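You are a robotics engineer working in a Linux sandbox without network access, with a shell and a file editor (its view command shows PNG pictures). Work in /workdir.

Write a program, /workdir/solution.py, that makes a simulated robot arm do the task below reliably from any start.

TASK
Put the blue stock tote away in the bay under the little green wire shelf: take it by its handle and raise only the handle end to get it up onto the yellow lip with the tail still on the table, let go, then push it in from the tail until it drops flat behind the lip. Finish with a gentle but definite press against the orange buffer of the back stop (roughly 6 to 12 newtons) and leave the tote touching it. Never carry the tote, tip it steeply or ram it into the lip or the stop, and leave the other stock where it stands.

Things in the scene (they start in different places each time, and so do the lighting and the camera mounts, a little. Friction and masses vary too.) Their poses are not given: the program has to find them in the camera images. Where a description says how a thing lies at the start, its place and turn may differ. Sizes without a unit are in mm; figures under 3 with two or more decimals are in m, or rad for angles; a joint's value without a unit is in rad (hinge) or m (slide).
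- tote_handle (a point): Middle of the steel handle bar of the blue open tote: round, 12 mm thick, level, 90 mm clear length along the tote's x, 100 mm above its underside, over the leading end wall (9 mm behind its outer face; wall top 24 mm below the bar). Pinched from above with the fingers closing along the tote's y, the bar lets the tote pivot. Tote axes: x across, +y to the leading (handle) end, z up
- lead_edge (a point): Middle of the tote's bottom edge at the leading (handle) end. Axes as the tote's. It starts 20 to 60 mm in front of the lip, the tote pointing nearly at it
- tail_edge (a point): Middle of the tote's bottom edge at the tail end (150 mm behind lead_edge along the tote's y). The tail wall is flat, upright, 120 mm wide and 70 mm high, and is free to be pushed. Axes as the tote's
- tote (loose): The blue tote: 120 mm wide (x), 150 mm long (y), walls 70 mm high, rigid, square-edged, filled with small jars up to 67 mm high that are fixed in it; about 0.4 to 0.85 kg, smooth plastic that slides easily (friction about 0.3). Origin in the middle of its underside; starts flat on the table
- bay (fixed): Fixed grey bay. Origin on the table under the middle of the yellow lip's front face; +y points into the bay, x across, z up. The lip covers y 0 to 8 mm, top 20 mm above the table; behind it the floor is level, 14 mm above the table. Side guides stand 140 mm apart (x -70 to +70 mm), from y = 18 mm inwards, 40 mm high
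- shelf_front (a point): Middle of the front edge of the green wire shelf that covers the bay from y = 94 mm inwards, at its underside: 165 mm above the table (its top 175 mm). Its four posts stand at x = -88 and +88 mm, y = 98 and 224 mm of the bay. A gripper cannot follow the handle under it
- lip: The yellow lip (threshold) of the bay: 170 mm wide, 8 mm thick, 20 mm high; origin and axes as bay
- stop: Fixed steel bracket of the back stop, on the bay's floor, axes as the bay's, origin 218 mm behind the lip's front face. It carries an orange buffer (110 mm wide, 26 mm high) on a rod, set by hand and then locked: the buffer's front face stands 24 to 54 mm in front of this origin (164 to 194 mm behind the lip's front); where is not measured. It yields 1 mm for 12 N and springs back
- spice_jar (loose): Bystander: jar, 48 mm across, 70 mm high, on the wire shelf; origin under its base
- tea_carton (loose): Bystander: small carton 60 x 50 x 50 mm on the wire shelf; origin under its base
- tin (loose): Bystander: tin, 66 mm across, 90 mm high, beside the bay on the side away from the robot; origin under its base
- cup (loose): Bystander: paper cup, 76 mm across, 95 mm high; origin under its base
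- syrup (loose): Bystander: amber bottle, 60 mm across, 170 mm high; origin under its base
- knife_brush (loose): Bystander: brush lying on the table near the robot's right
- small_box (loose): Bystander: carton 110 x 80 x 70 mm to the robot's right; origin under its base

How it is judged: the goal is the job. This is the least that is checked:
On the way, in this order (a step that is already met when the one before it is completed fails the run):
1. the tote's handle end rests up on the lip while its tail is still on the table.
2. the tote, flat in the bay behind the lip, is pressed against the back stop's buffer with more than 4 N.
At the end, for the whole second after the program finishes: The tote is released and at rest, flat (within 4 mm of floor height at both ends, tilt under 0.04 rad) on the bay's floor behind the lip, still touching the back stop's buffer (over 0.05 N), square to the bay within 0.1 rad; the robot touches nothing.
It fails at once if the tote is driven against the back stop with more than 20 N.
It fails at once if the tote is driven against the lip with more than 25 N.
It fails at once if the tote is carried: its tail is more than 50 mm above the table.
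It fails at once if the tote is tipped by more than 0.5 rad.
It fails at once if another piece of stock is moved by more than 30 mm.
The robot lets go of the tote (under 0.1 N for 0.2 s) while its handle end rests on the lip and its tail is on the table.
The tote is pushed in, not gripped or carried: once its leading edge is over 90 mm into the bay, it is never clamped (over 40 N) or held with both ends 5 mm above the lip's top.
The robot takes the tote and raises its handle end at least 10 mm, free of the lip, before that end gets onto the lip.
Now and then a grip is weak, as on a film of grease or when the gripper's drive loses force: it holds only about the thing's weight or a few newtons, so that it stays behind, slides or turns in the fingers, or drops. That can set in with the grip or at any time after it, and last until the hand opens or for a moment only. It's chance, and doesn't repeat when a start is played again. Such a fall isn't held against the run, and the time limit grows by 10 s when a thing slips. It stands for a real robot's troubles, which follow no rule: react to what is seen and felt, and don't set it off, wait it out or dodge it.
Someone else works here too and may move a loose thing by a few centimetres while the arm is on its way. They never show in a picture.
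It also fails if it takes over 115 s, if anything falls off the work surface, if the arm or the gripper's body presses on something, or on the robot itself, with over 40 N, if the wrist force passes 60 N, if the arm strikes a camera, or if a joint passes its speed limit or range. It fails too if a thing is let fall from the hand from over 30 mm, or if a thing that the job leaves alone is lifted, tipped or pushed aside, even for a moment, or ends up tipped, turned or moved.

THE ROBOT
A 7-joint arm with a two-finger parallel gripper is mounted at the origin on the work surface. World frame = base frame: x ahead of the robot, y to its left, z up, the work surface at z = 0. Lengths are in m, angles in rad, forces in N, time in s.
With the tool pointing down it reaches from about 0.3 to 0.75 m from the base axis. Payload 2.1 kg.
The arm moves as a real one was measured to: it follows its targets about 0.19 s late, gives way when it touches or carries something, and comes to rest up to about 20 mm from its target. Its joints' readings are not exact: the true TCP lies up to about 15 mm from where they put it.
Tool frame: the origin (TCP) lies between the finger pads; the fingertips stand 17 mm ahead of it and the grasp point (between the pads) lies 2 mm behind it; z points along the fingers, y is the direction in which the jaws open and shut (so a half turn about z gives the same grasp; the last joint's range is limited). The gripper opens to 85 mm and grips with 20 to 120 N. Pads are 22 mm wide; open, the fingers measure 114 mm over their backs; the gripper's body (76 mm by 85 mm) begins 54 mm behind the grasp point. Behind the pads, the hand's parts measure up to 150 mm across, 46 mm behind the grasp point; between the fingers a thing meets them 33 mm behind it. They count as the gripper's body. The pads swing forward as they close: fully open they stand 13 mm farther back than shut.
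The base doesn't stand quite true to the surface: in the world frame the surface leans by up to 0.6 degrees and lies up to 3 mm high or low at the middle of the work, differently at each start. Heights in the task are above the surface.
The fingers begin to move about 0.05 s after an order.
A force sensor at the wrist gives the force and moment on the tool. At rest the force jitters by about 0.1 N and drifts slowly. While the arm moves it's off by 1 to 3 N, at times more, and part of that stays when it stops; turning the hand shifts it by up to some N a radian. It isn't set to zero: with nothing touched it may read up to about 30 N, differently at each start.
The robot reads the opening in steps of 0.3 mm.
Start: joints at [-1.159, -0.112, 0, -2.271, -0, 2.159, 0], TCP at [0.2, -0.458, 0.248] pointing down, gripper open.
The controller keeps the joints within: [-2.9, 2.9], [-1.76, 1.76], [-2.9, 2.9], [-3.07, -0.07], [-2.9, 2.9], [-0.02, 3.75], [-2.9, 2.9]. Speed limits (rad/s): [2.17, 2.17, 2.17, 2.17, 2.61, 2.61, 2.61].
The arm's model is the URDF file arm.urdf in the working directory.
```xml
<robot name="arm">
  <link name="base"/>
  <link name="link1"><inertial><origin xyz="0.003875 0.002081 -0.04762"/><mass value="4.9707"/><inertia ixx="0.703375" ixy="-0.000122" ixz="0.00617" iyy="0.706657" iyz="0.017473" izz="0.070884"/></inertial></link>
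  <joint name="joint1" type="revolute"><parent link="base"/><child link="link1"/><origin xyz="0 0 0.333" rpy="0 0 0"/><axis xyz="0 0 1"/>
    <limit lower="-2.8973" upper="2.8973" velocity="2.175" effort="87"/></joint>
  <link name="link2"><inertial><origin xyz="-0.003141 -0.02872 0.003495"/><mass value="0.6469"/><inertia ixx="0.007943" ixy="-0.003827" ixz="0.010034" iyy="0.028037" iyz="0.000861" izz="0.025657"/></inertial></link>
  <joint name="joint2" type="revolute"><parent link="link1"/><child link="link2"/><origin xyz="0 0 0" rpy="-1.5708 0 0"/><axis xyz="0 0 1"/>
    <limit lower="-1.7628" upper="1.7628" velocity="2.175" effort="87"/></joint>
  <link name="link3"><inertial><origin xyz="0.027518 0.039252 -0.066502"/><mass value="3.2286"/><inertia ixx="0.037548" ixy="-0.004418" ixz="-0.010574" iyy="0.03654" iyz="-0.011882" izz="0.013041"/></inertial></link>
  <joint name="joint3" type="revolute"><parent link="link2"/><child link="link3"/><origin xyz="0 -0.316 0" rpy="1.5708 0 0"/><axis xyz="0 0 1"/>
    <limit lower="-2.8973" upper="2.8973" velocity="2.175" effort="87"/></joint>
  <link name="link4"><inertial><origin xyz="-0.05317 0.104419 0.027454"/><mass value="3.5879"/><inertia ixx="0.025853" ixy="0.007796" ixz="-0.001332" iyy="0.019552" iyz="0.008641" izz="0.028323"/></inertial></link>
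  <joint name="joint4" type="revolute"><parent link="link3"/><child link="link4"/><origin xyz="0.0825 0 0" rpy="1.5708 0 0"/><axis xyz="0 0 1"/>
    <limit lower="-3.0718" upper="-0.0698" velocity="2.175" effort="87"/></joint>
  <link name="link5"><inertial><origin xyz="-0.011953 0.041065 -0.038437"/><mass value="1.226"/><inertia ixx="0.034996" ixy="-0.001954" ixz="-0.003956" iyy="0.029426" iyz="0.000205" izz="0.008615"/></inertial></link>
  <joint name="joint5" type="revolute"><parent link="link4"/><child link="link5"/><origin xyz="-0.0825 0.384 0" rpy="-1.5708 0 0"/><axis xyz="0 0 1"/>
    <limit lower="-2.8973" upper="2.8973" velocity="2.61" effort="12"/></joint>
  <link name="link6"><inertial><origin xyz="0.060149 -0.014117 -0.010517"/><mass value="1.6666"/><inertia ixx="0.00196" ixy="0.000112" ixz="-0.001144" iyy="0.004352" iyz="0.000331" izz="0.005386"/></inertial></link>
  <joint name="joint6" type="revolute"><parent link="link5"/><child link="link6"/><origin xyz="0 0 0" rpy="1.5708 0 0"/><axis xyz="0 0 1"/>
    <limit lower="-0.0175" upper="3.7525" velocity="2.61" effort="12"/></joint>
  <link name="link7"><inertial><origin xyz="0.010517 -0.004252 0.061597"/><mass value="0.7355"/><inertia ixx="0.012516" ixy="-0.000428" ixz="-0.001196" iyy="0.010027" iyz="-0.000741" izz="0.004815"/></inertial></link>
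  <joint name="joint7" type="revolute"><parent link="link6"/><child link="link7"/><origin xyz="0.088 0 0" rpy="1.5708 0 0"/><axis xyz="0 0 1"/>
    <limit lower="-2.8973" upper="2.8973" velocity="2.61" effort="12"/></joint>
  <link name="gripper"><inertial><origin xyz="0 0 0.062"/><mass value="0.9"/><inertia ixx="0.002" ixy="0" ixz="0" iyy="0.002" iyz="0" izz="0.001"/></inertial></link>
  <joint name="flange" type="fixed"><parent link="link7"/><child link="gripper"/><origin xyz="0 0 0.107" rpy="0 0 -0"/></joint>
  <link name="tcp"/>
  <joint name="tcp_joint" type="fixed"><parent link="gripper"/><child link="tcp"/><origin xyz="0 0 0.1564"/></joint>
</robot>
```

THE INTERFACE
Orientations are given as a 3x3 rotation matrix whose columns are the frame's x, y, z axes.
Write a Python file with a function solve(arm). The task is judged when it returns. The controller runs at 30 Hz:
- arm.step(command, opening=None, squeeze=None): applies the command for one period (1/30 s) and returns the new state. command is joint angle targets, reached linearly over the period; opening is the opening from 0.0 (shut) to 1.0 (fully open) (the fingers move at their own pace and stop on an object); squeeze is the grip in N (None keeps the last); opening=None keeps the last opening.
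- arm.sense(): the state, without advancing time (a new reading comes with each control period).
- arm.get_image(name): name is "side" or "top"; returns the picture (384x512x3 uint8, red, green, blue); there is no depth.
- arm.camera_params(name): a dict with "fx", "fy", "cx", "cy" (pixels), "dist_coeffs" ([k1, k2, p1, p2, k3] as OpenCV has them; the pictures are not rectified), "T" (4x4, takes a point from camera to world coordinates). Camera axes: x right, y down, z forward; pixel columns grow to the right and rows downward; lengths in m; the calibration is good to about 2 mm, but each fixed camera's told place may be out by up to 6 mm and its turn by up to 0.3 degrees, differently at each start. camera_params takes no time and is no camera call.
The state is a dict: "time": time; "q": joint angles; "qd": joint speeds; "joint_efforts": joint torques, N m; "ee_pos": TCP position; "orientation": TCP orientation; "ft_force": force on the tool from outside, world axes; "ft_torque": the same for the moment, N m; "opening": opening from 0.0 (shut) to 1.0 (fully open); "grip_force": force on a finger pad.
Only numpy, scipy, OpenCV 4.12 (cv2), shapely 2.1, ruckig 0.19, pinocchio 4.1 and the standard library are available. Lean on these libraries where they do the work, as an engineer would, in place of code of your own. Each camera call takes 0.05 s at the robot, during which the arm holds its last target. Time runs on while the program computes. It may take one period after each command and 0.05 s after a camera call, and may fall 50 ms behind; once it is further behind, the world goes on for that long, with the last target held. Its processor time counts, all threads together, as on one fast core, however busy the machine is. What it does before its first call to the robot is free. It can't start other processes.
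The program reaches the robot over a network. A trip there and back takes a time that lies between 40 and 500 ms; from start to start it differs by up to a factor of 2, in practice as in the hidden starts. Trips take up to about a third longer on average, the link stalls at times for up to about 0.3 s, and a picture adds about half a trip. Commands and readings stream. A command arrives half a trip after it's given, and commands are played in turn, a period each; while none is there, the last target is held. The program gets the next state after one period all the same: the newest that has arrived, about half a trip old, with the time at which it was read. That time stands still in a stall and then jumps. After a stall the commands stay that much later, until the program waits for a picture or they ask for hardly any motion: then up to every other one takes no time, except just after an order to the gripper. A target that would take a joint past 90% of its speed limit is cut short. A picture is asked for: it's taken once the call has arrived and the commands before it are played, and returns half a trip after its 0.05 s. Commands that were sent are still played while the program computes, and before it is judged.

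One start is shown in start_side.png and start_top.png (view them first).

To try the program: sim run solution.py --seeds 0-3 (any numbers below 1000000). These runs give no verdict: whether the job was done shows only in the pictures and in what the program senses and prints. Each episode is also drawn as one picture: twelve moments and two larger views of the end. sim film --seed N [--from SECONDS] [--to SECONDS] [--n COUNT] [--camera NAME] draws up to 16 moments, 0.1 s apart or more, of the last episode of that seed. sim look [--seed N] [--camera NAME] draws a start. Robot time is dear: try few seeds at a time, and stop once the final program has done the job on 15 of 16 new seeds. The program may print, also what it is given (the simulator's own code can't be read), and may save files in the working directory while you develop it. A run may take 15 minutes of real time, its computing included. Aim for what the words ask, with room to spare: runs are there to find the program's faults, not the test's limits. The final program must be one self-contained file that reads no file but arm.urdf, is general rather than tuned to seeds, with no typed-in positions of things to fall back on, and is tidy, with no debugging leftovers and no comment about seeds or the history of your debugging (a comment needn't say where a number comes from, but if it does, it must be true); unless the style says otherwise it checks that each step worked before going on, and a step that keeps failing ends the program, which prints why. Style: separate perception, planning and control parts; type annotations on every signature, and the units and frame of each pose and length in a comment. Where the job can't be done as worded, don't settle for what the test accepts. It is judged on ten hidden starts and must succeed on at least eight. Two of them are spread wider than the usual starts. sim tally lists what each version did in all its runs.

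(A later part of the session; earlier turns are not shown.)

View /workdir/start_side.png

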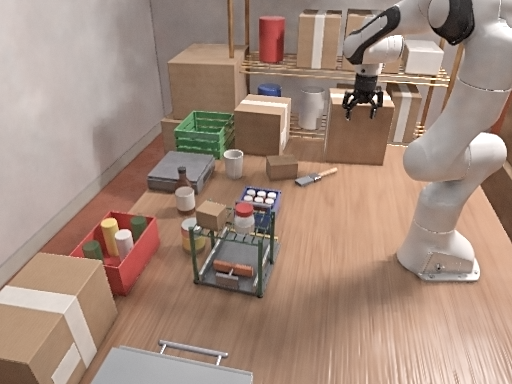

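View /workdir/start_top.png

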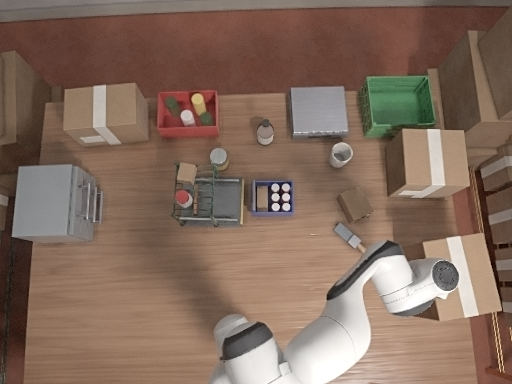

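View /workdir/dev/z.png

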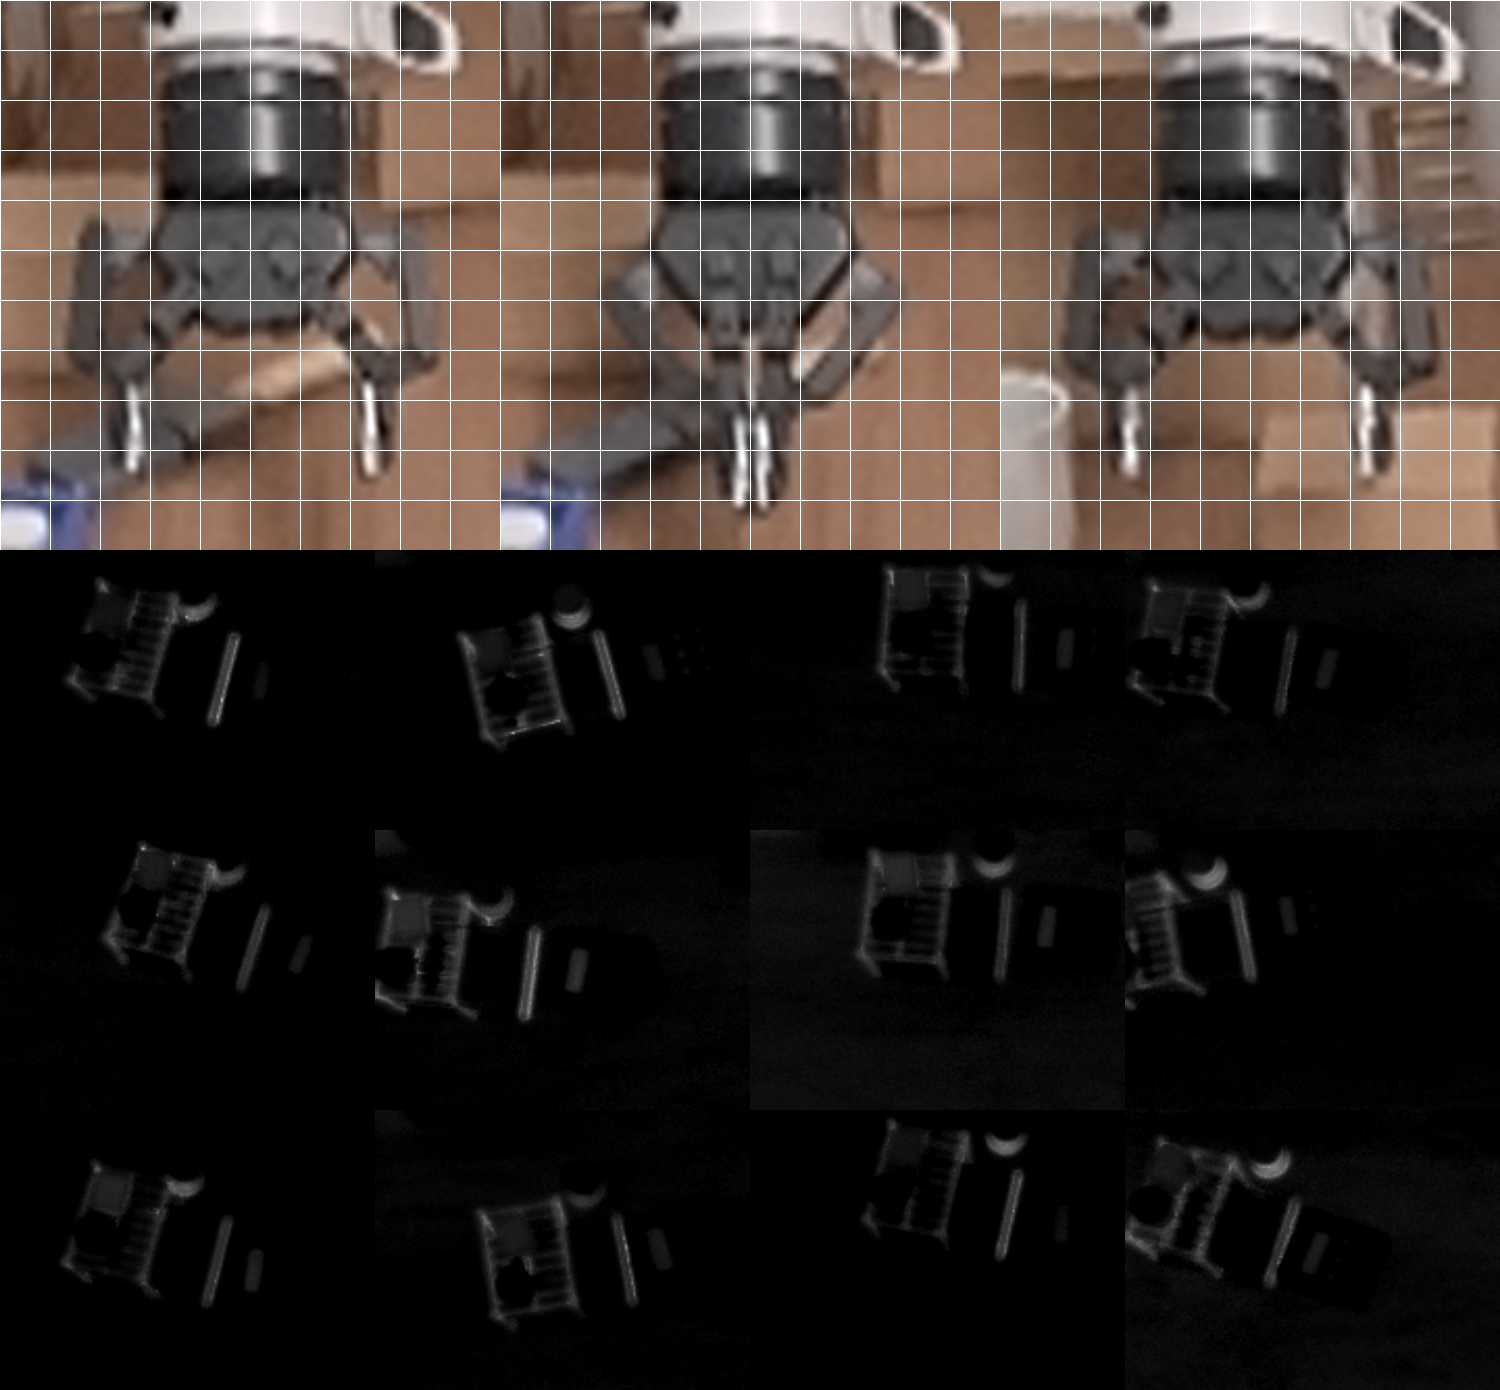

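```bash
cd /workdir; python3 - <<'E'
s=open('solution.py').read()
s=s.replace("cv2.TM_CCOEFF)","cv2.TM_CCOEFF_NORMED)").replace(".clip(min=0)",".clip(min=-3)")
s=s.replace('''camera: Camera, tote: Pose) -> bool:
    """Whether the blue around the tote (tail frame in the scene) keeps within its outline."""''','''camera: Camera, tote: Pose, slack: float) -> bool:
    """Whether the blue around the tote (tail frame in the scene) keeps within slack (px) of its outline."""''')
s=s.replace("(distance > 2.5)","(distance > slack)")
s=s.replace("tote_is_at(image, self.side, self.tote)","tote_is_at(image, self.side, self.tote, 1.0)").replace('self.side, self.tote):\n            raise StepFailed("the tote has','self.side, self.tote, 1.0):\n            raise StepFailed("the tote has').replace("self.side, tote):","self.side, tote, 2.5):").replace("make_pose([x, 0, 0]))","make_pose([x, 0, 0]), 2.5)")
open('solution.py','w').write(s)
E
grep -n "tote_is_at" solution.py; sed -i "s/t\*make_pose(x))/t*make_pose(x),1.0)/; s/for k in('top','top2')/for k in('top',)/" dev/t1.py; python3 dev/t1.py
```

View /workdir/dev/z.png

```text
292:def tote_is_at(image: Array, camera: Camera, tote: Pose, slack: float) -> bool:
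718:        if np.linalg.norm(shift) > 1.2 or not tote_is_at(image, self.side, self.tote, 1.0):
729:        if not tote_is_at(self.picture("side"), self.side, self.tote, 1.0):
749:            if stopped or not tote_is_at(self.picture("side"), self.side, tote, 2.5):
820:        seen = any(tote_is_at(image, self.side, stowed * make_pose([x, 0, 0]), 2.5) for x in (0.0, -0.007, 0.007))
0 [518.6  22.3  -0. ] -0.246 [  3.7 -24.1  -0. ] 0.057 [1.9 1.5] 0.82 [1, 0, 0, 0, 0, 1] [0.0, 0.0, 0.0, 0.03, 0.14] 0.98 0.4
1 [527.1  20.8  -0. ] 0.223 [ -5.8 -42.    0. ] -0.017 [-0.5 -1. ] 0.72 [1, 1, 0, 0, 0, 1] [0.0, 0.0, 0.0, 0.02, 0.0] 0.97 0.4
2 [562.4 -29.6  -0. ] 0.039 [ -8.5 -41.    0. ] -0.077 [-0.1  0.3] 0.68 [1, 0, 1, 0, 0, 0] [0.0, 0.0, 0.15, 0.2, 0.03] 0.98 0.4
3 [553.3 138.4  -0. ] -0.205 [  9.2 -32.3  -0. ] -0.107 [-0.5  2. ] 0.83 [1, 0, 0, 0, 0, 0] [0.0, 0.0, 0.0, 0.0, 0.0] 0.98 0.41
4 [537.  -10.9  -0. ] -0.211 [  9.1 -43.   -0. ] -0.081 [-2.1  0.9] 0.89 [1, 0, 0, 0, 1, 1] [0.0, 0.0, 0.0, 0.06, 0.12] 0.98 0.39
5 [496.4 151.6  -0. ] -0.179 [ 10.6 -42.3   0. ] -0.063 [-0.6  0.9] 0.84 [1, 0, 0, 0, 0, 1] [0.0, 0.0, 0.0] 0.97 0.4
Traceback (most recent call last):
  File "/workdir/dev/t1.py", line 8, in <module>
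    t0=time.process_time(); im=d[k].astype(np.float32); t=tote_under(find_lids(im,top),top); b=find_bay(im,top,t); side.shift=np.zeros(2); sh,sc=lids_shift(si,side,t); side.shift=sh
                                                                                               ~~~~~~~~^^^^^^^^^^
  File "/workdir/solution.py", line 231, in find_bay
    raise StepFailed("the lip is not to be seen in the top picture")
solution.StepFailed: the lip is not to be seen in the top picture
```

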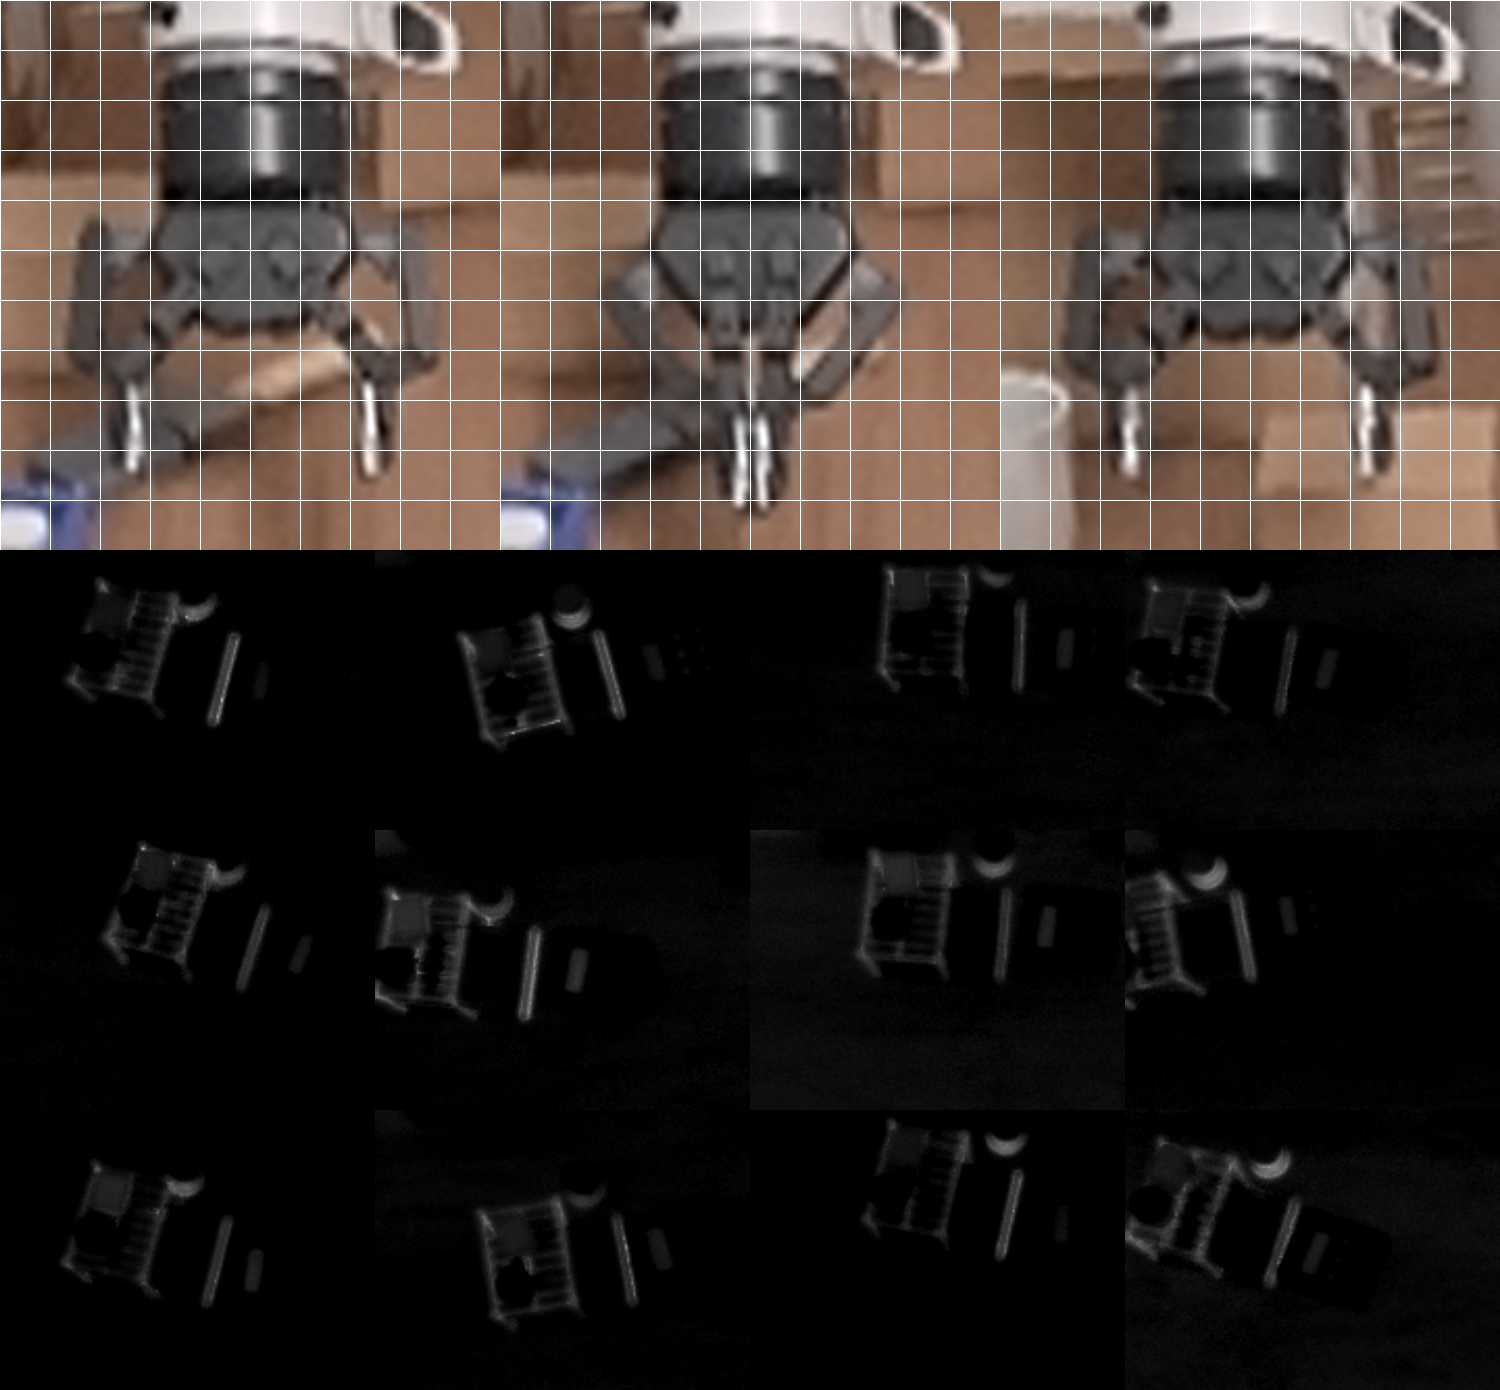

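```bash
cd /workdir; cat > dev/t2.py <<'E'
import sys,pickle,time; sys.path.insert(0,'.')
import solution
from solution import *
f=solution.find_pattern
def g(*a):
    r=f(*a); print("  ",a[3].round(3),r[0].translation.round(3),round(yaw_of(r[0]),2),round(r[1],2), r[0].actInv(a[3]).round(3)); return r
solution.find_pattern=g
T=[]
for i in range(12):
    d=pickle.load(open(f"dev/c{i}.pkl","rb")); top=Camera(d['top_p']); im=d['top'].astype(np.float32); print(i)
    t=tote_under(find_lids(im,top),top)
    try: find_bay(im,top,t)
    except StepFailed: print("FAIL",yaw_of(t))
    T.append(cv2.resize(np.hstack([np.dstack([blue_mask(im)*255]+[yellowness(im,table_colour(im,top,t))*8]*2)[150:250,170:330],np.dstack([blue_mask(d['side'].astype(np.float32))*255]*3)[170:270,170:320]]).clip(0,255).astype(np.uint8),None,fx=2,fy=2))
cv2.imwrite("dev/z.png",np.vstack([np.hstack(T[i:i+3]) for i in range(0,12,3)]))
E
python3 dev/t2.py
```

View /workdir/dev/z.png

```text
0
   [ 0.5   -0.085  0.067] [ 0.496 -0.106  0.067] 2.95 0.98 [ 0.001 -0.021  0.   ]
   [0.524 0.037 0.016] [0.52  0.026 0.016] -0.25 0.9 [0.001 0.012 0.   ]
1
   [ 0.545 -0.098  0.067] [ 0.552 -0.125  0.067] 0.21 0.97 [-0.001  0.028  0.   ]
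   [0.523 0.018 0.016] [0.526 0.025 0.016] 0.22 0.89 [-0.005 -0.006  0.   ]
2
   [ 0.55  -0.156  0.067] [ 0.552 -0.177  0.067] -0.04 0.98 [-0.003  0.021  0.   ]
   [ 0.557 -0.031  0.016] [ 0.562 -0.026  0.016] 0.04 0.9 [-0.005 -0.005  0.   ]
3
   [0.528 0.026 0.067] [0.523 0.004 0.067] 2.83 0.98 [ 0.002 -0.023  0.   ]
   [0.568 0.143 0.016] [0.554 0.142 0.016] -0.21 0.89 [0.013 0.004 0.   ]
4
   [ 0.554 -0.148  0.067] [ 0.506 -0.156  0.067] 2.85 0.98 [-0.043 -0.022  0.   ]
   [ 0.548 -0.017  0.016] [ 0.538 -0.007  0.016] -0.21 0.87 [ 0.012 -0.007  0.   ]
5
   [0.478 0.026 0.067] [0.474 0.005 0.067] 2.9 0.97 [ 0.001 -0.021  0.   ]
   [0.509 0.147 0.016] [0.497 0.156 0.016] -0.18 0.89 [ 0.013 -0.006  0.   ]
6
   [ 0.615 -0.181  0.067] [ 0.571 -0.173  0.067] 3.04 0.98 [-0.044  0.003  0.   ]
   [ 0.557 -0.319  0.016] [ 0.544 -0.271  0.016] -2.78 0.28 [0.005 0.049 0.   ]
FAIL 3.044528049670915
7
   [0.605 0.085 0.067] [0.611 0.056 0.067] 0.11 0.97 [-0.003  0.03   0.   ]
   [0.595 0.201 0.016] [0.581 0.207 0.016] 0.14 0.9 [ 0.013 -0.008  0.   ]
8
   [ 0.443 -0.051  0.067] [ 0.445 -0.077  0.067] 3.08 0.98 [ 0.003 -0.026  0.   ]
   [0.454 0.069 0.016] [0.467 0.057 0.016] -0.13 0.9 [-0.015  0.01   0.   ]
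9
   [ 0.54  -0.153  0.067] [ 0.516 -0.141  0.067] -2.9 0.98 [-0.021  0.017  0.   ]
   [ 0.55  -0.283  0.016] [ 0.644 -0.275  0.016] -2.35 0.3 [ 0.072 -0.061  0.   ]
FAIL -2.902409727119343
10
   [ 0.514 -0.18   0.067] [ 0.512 -0.201  0.067] 3.05 0.98 [ 0.    -0.022  0.   ]
   [ 0.526 -0.056  0.016] [ 0.54  -0.041  0.016] -0.18 0.9 [-0.011 -0.018  0.   ]
11
   [0.46  0.071 0.067] [0.451 0.045 0.067] 2.82 0.98 [-0.001 -0.028  0.   ]
   [0.497 0.183 0.016] [0.494 0.171 0.016] -0.24 0.85 [-0.     0.013  0.   ]
```

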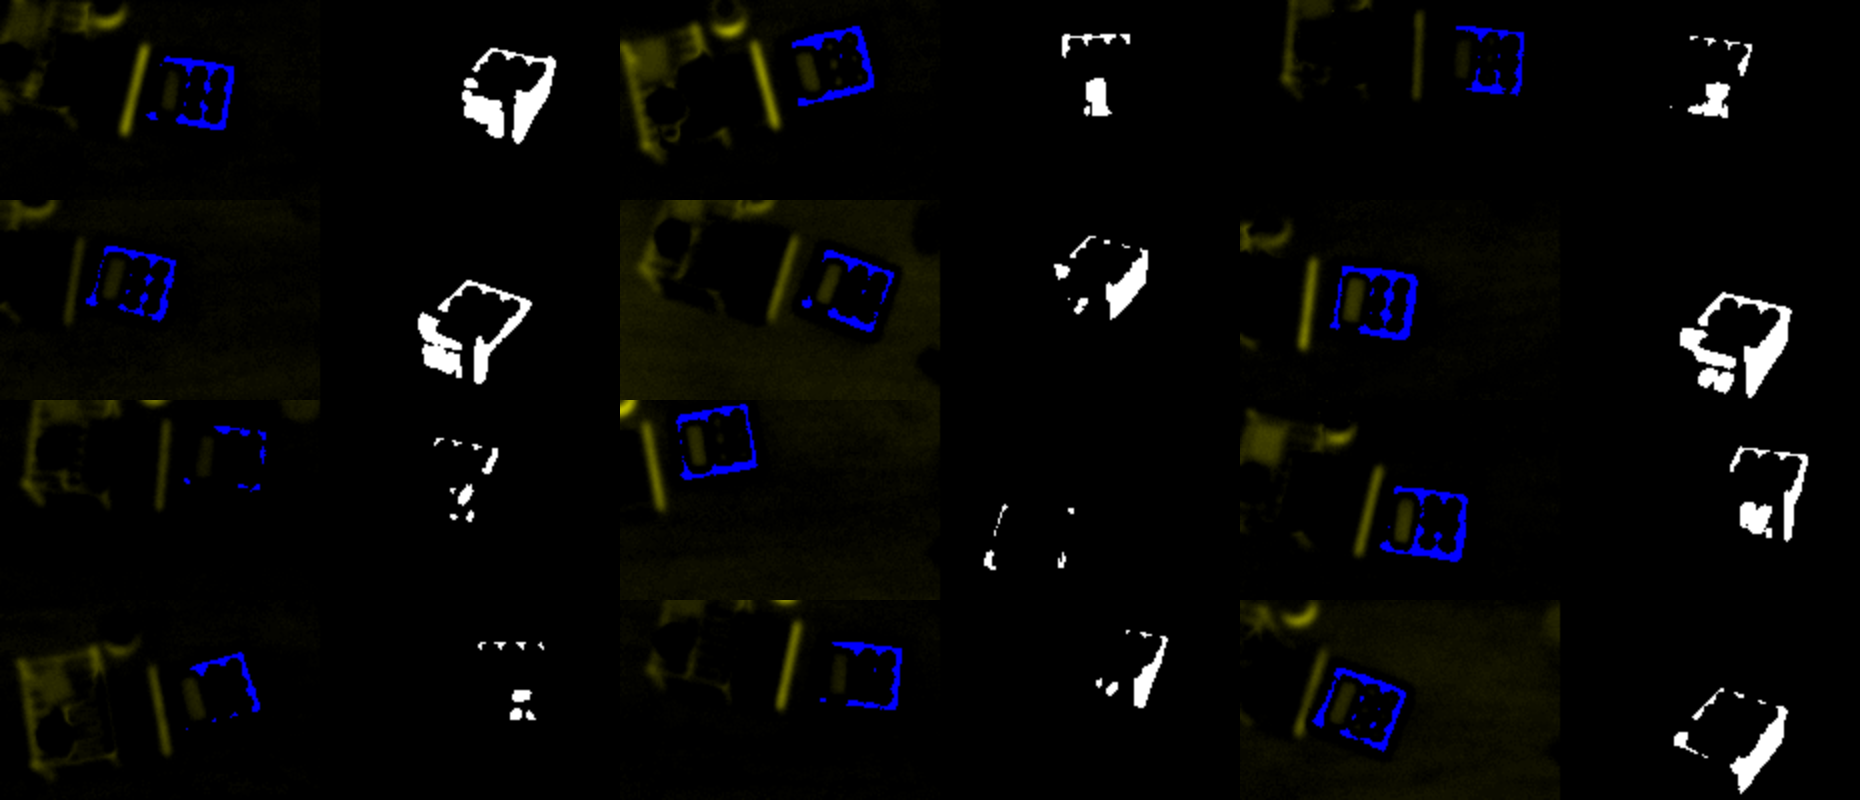

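```bash
cd /workdir; python3 - <<'E'
s=open('solution.py').read()
s=s.replace('''def blue_mask(image: Array) -> Array:
    return image[..., 2] - image[..., :2].max(axis=-1) > 0.18 * (image.mean(axis=-1) + 10)
''','''def blueness(image: Array) -> Array:
    return (image[..., 2] - image[..., :2].max(axis=-1)) / (image.mean(axis=-1) + 25)


def blue_mask(image: Array) -> Array:
    return blueness(image) > 0.09
''')
s=s.replace('''            handle_ahead = lids.actInv(near)[1] > 0  # the jars fill the tail half
            return lids if handle_ahead else lids * make_pose([0, 0, 0], np.pi)
''','''            return max((lids, lids * make_pose([0, 0, 0], np.pi)), key=walls_ahead)
''')
s=s.replace('''to stand flat."""
''','''to stand flat."""

    def walls_ahead(lids: Pose) -> float:
        """The jars fill the tail half, so the side walls run on past them towards the handle."""
        walls = np.array(list(product((-0.056, 0.056), np.linspace(0.055, 0.095, 9), (0.0,))))  # m, about the lids
        return float(sample(blueness(image), camera.project(transform(lids, walls))).mean())

''').replace("near, 0.05, yaws","near, 0.07, yaws").replace("reverse=True)[:3]","reverse=True)[:5]").replace("least_squares, ","")
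open('solution.py','w').write(s)
E
python3 dev/t2.py | grep FAIL; cp dev/z.png dev/z2.png; python3 dev/t1.py
```

View /workdir/dev/z.png

View /workdir/dev/z2.png

```text
0 [518.6  22.3  -0. ] -0.247 [  3.7 -24.1   0. ] 0.057 [1.9 1.5] 0.82 [1, 0, 0, 0, 0, 1] [0.0, 0.0, 0.0, 0.03, 0.14] 0.98 0.38
1 [527.1  20.8  -0. ] 0.223 [ -5.8 -42.   -0. ] -0.017 [-0.5 -1. ] 0.72 [1, 1, 0, 0, 0, 1] [0.0, 0.0, 0.0, 0.02, 0.0] 0.97 0.38
2 [562.4 -29.6  -0. ] 0.039 [ -8.5 -41.    0. ] -0.077 [-0.1  0.3] 0.68 [1, 0, 0, 0, 0, 0] [0.0, 0.0, 0.15, 0.2, 0.03] 0.98 0.4
3 [553.3 138.5  -0. ] -0.205 [  9.2 -32.3   0. ] -0.108 [-0.5  2. ] 0.83 [1, 0, 0, 0, 0, 0] [0.0, 0.0, 0.0, 0.0, 0.0] 0.98 0.39
4 [537.  -10.9  -0. ] -0.211 [  9.1 -43.    0. ] -0.081 [-2.1  0.9] 0.89 [1, 0, 0, 0, 1, 1] [0.0, 0.0, 0.0, 0.06, 0.12] 0.98 0.4
5 [496.4 151.6  -0. ] -0.179 [ 10.7 -42.3   0. ] -0.063 [-0.6  0.9] 0.84 [1, 0, 0, 0, 0, 0] [0.0, 0.0, 0.0] 0.97 0.37
6 [568.3 -32.6  -0. ] -0.062 [ 15.5 -34.4   0. ] -0.036 [-0.3 -0.1] 0.83 [1, 0, 1, 0, 1, 1] [0.0, 0.0, 0.06, 0.2, 0.06] 0.98 0.39
7 [581.4 203.1  -0. ] 0.14 [ 12. -44.   0.] -0.029 [ 1.3 -0.4] 0.94 [1, 0, 0, 0, 1, 1] [0.0, 0.0, 0.0, 0.0, 0.0] 0.97 0.41
8 [466.6  52.7  -0. ] -0.133 [-11.8 -25.8  -0. ] 0.075 [-1.2  0.5] 0.88 [1, 0, 0, 0, 0, 1] [0.0, 0.0, 0.03] 0.98 0.39
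9 [488.2 -14.8  -0. ] 0.141 [ -0.9 -23.4   0. ] 0.098 [0.3 3.2] 0.74 [1, 1, 1, 0, 1, 1] [0.0, 0.05, 0.22, 0.19, 0.0] 0.98 0.37
10 [539.1 -44.5  -0. ] -0.179 [ -7.7 -53.7   0. ] 0.083 [-0.6  1.9] 0.85 [1, 0, 1, 0, 1, 1] [0.0, 0.0, 0.21, 0.24, 0.13] 0.98 0.41
11 [493.2 166.6  -0. ] -0.238 [ -3.4 -22.9  -0. ] -0.083 [-4.7 -0. ] 0.94 [1, 0, 0, 0, 0, 1] [0.0, 0.0] 0.98 0.4
```

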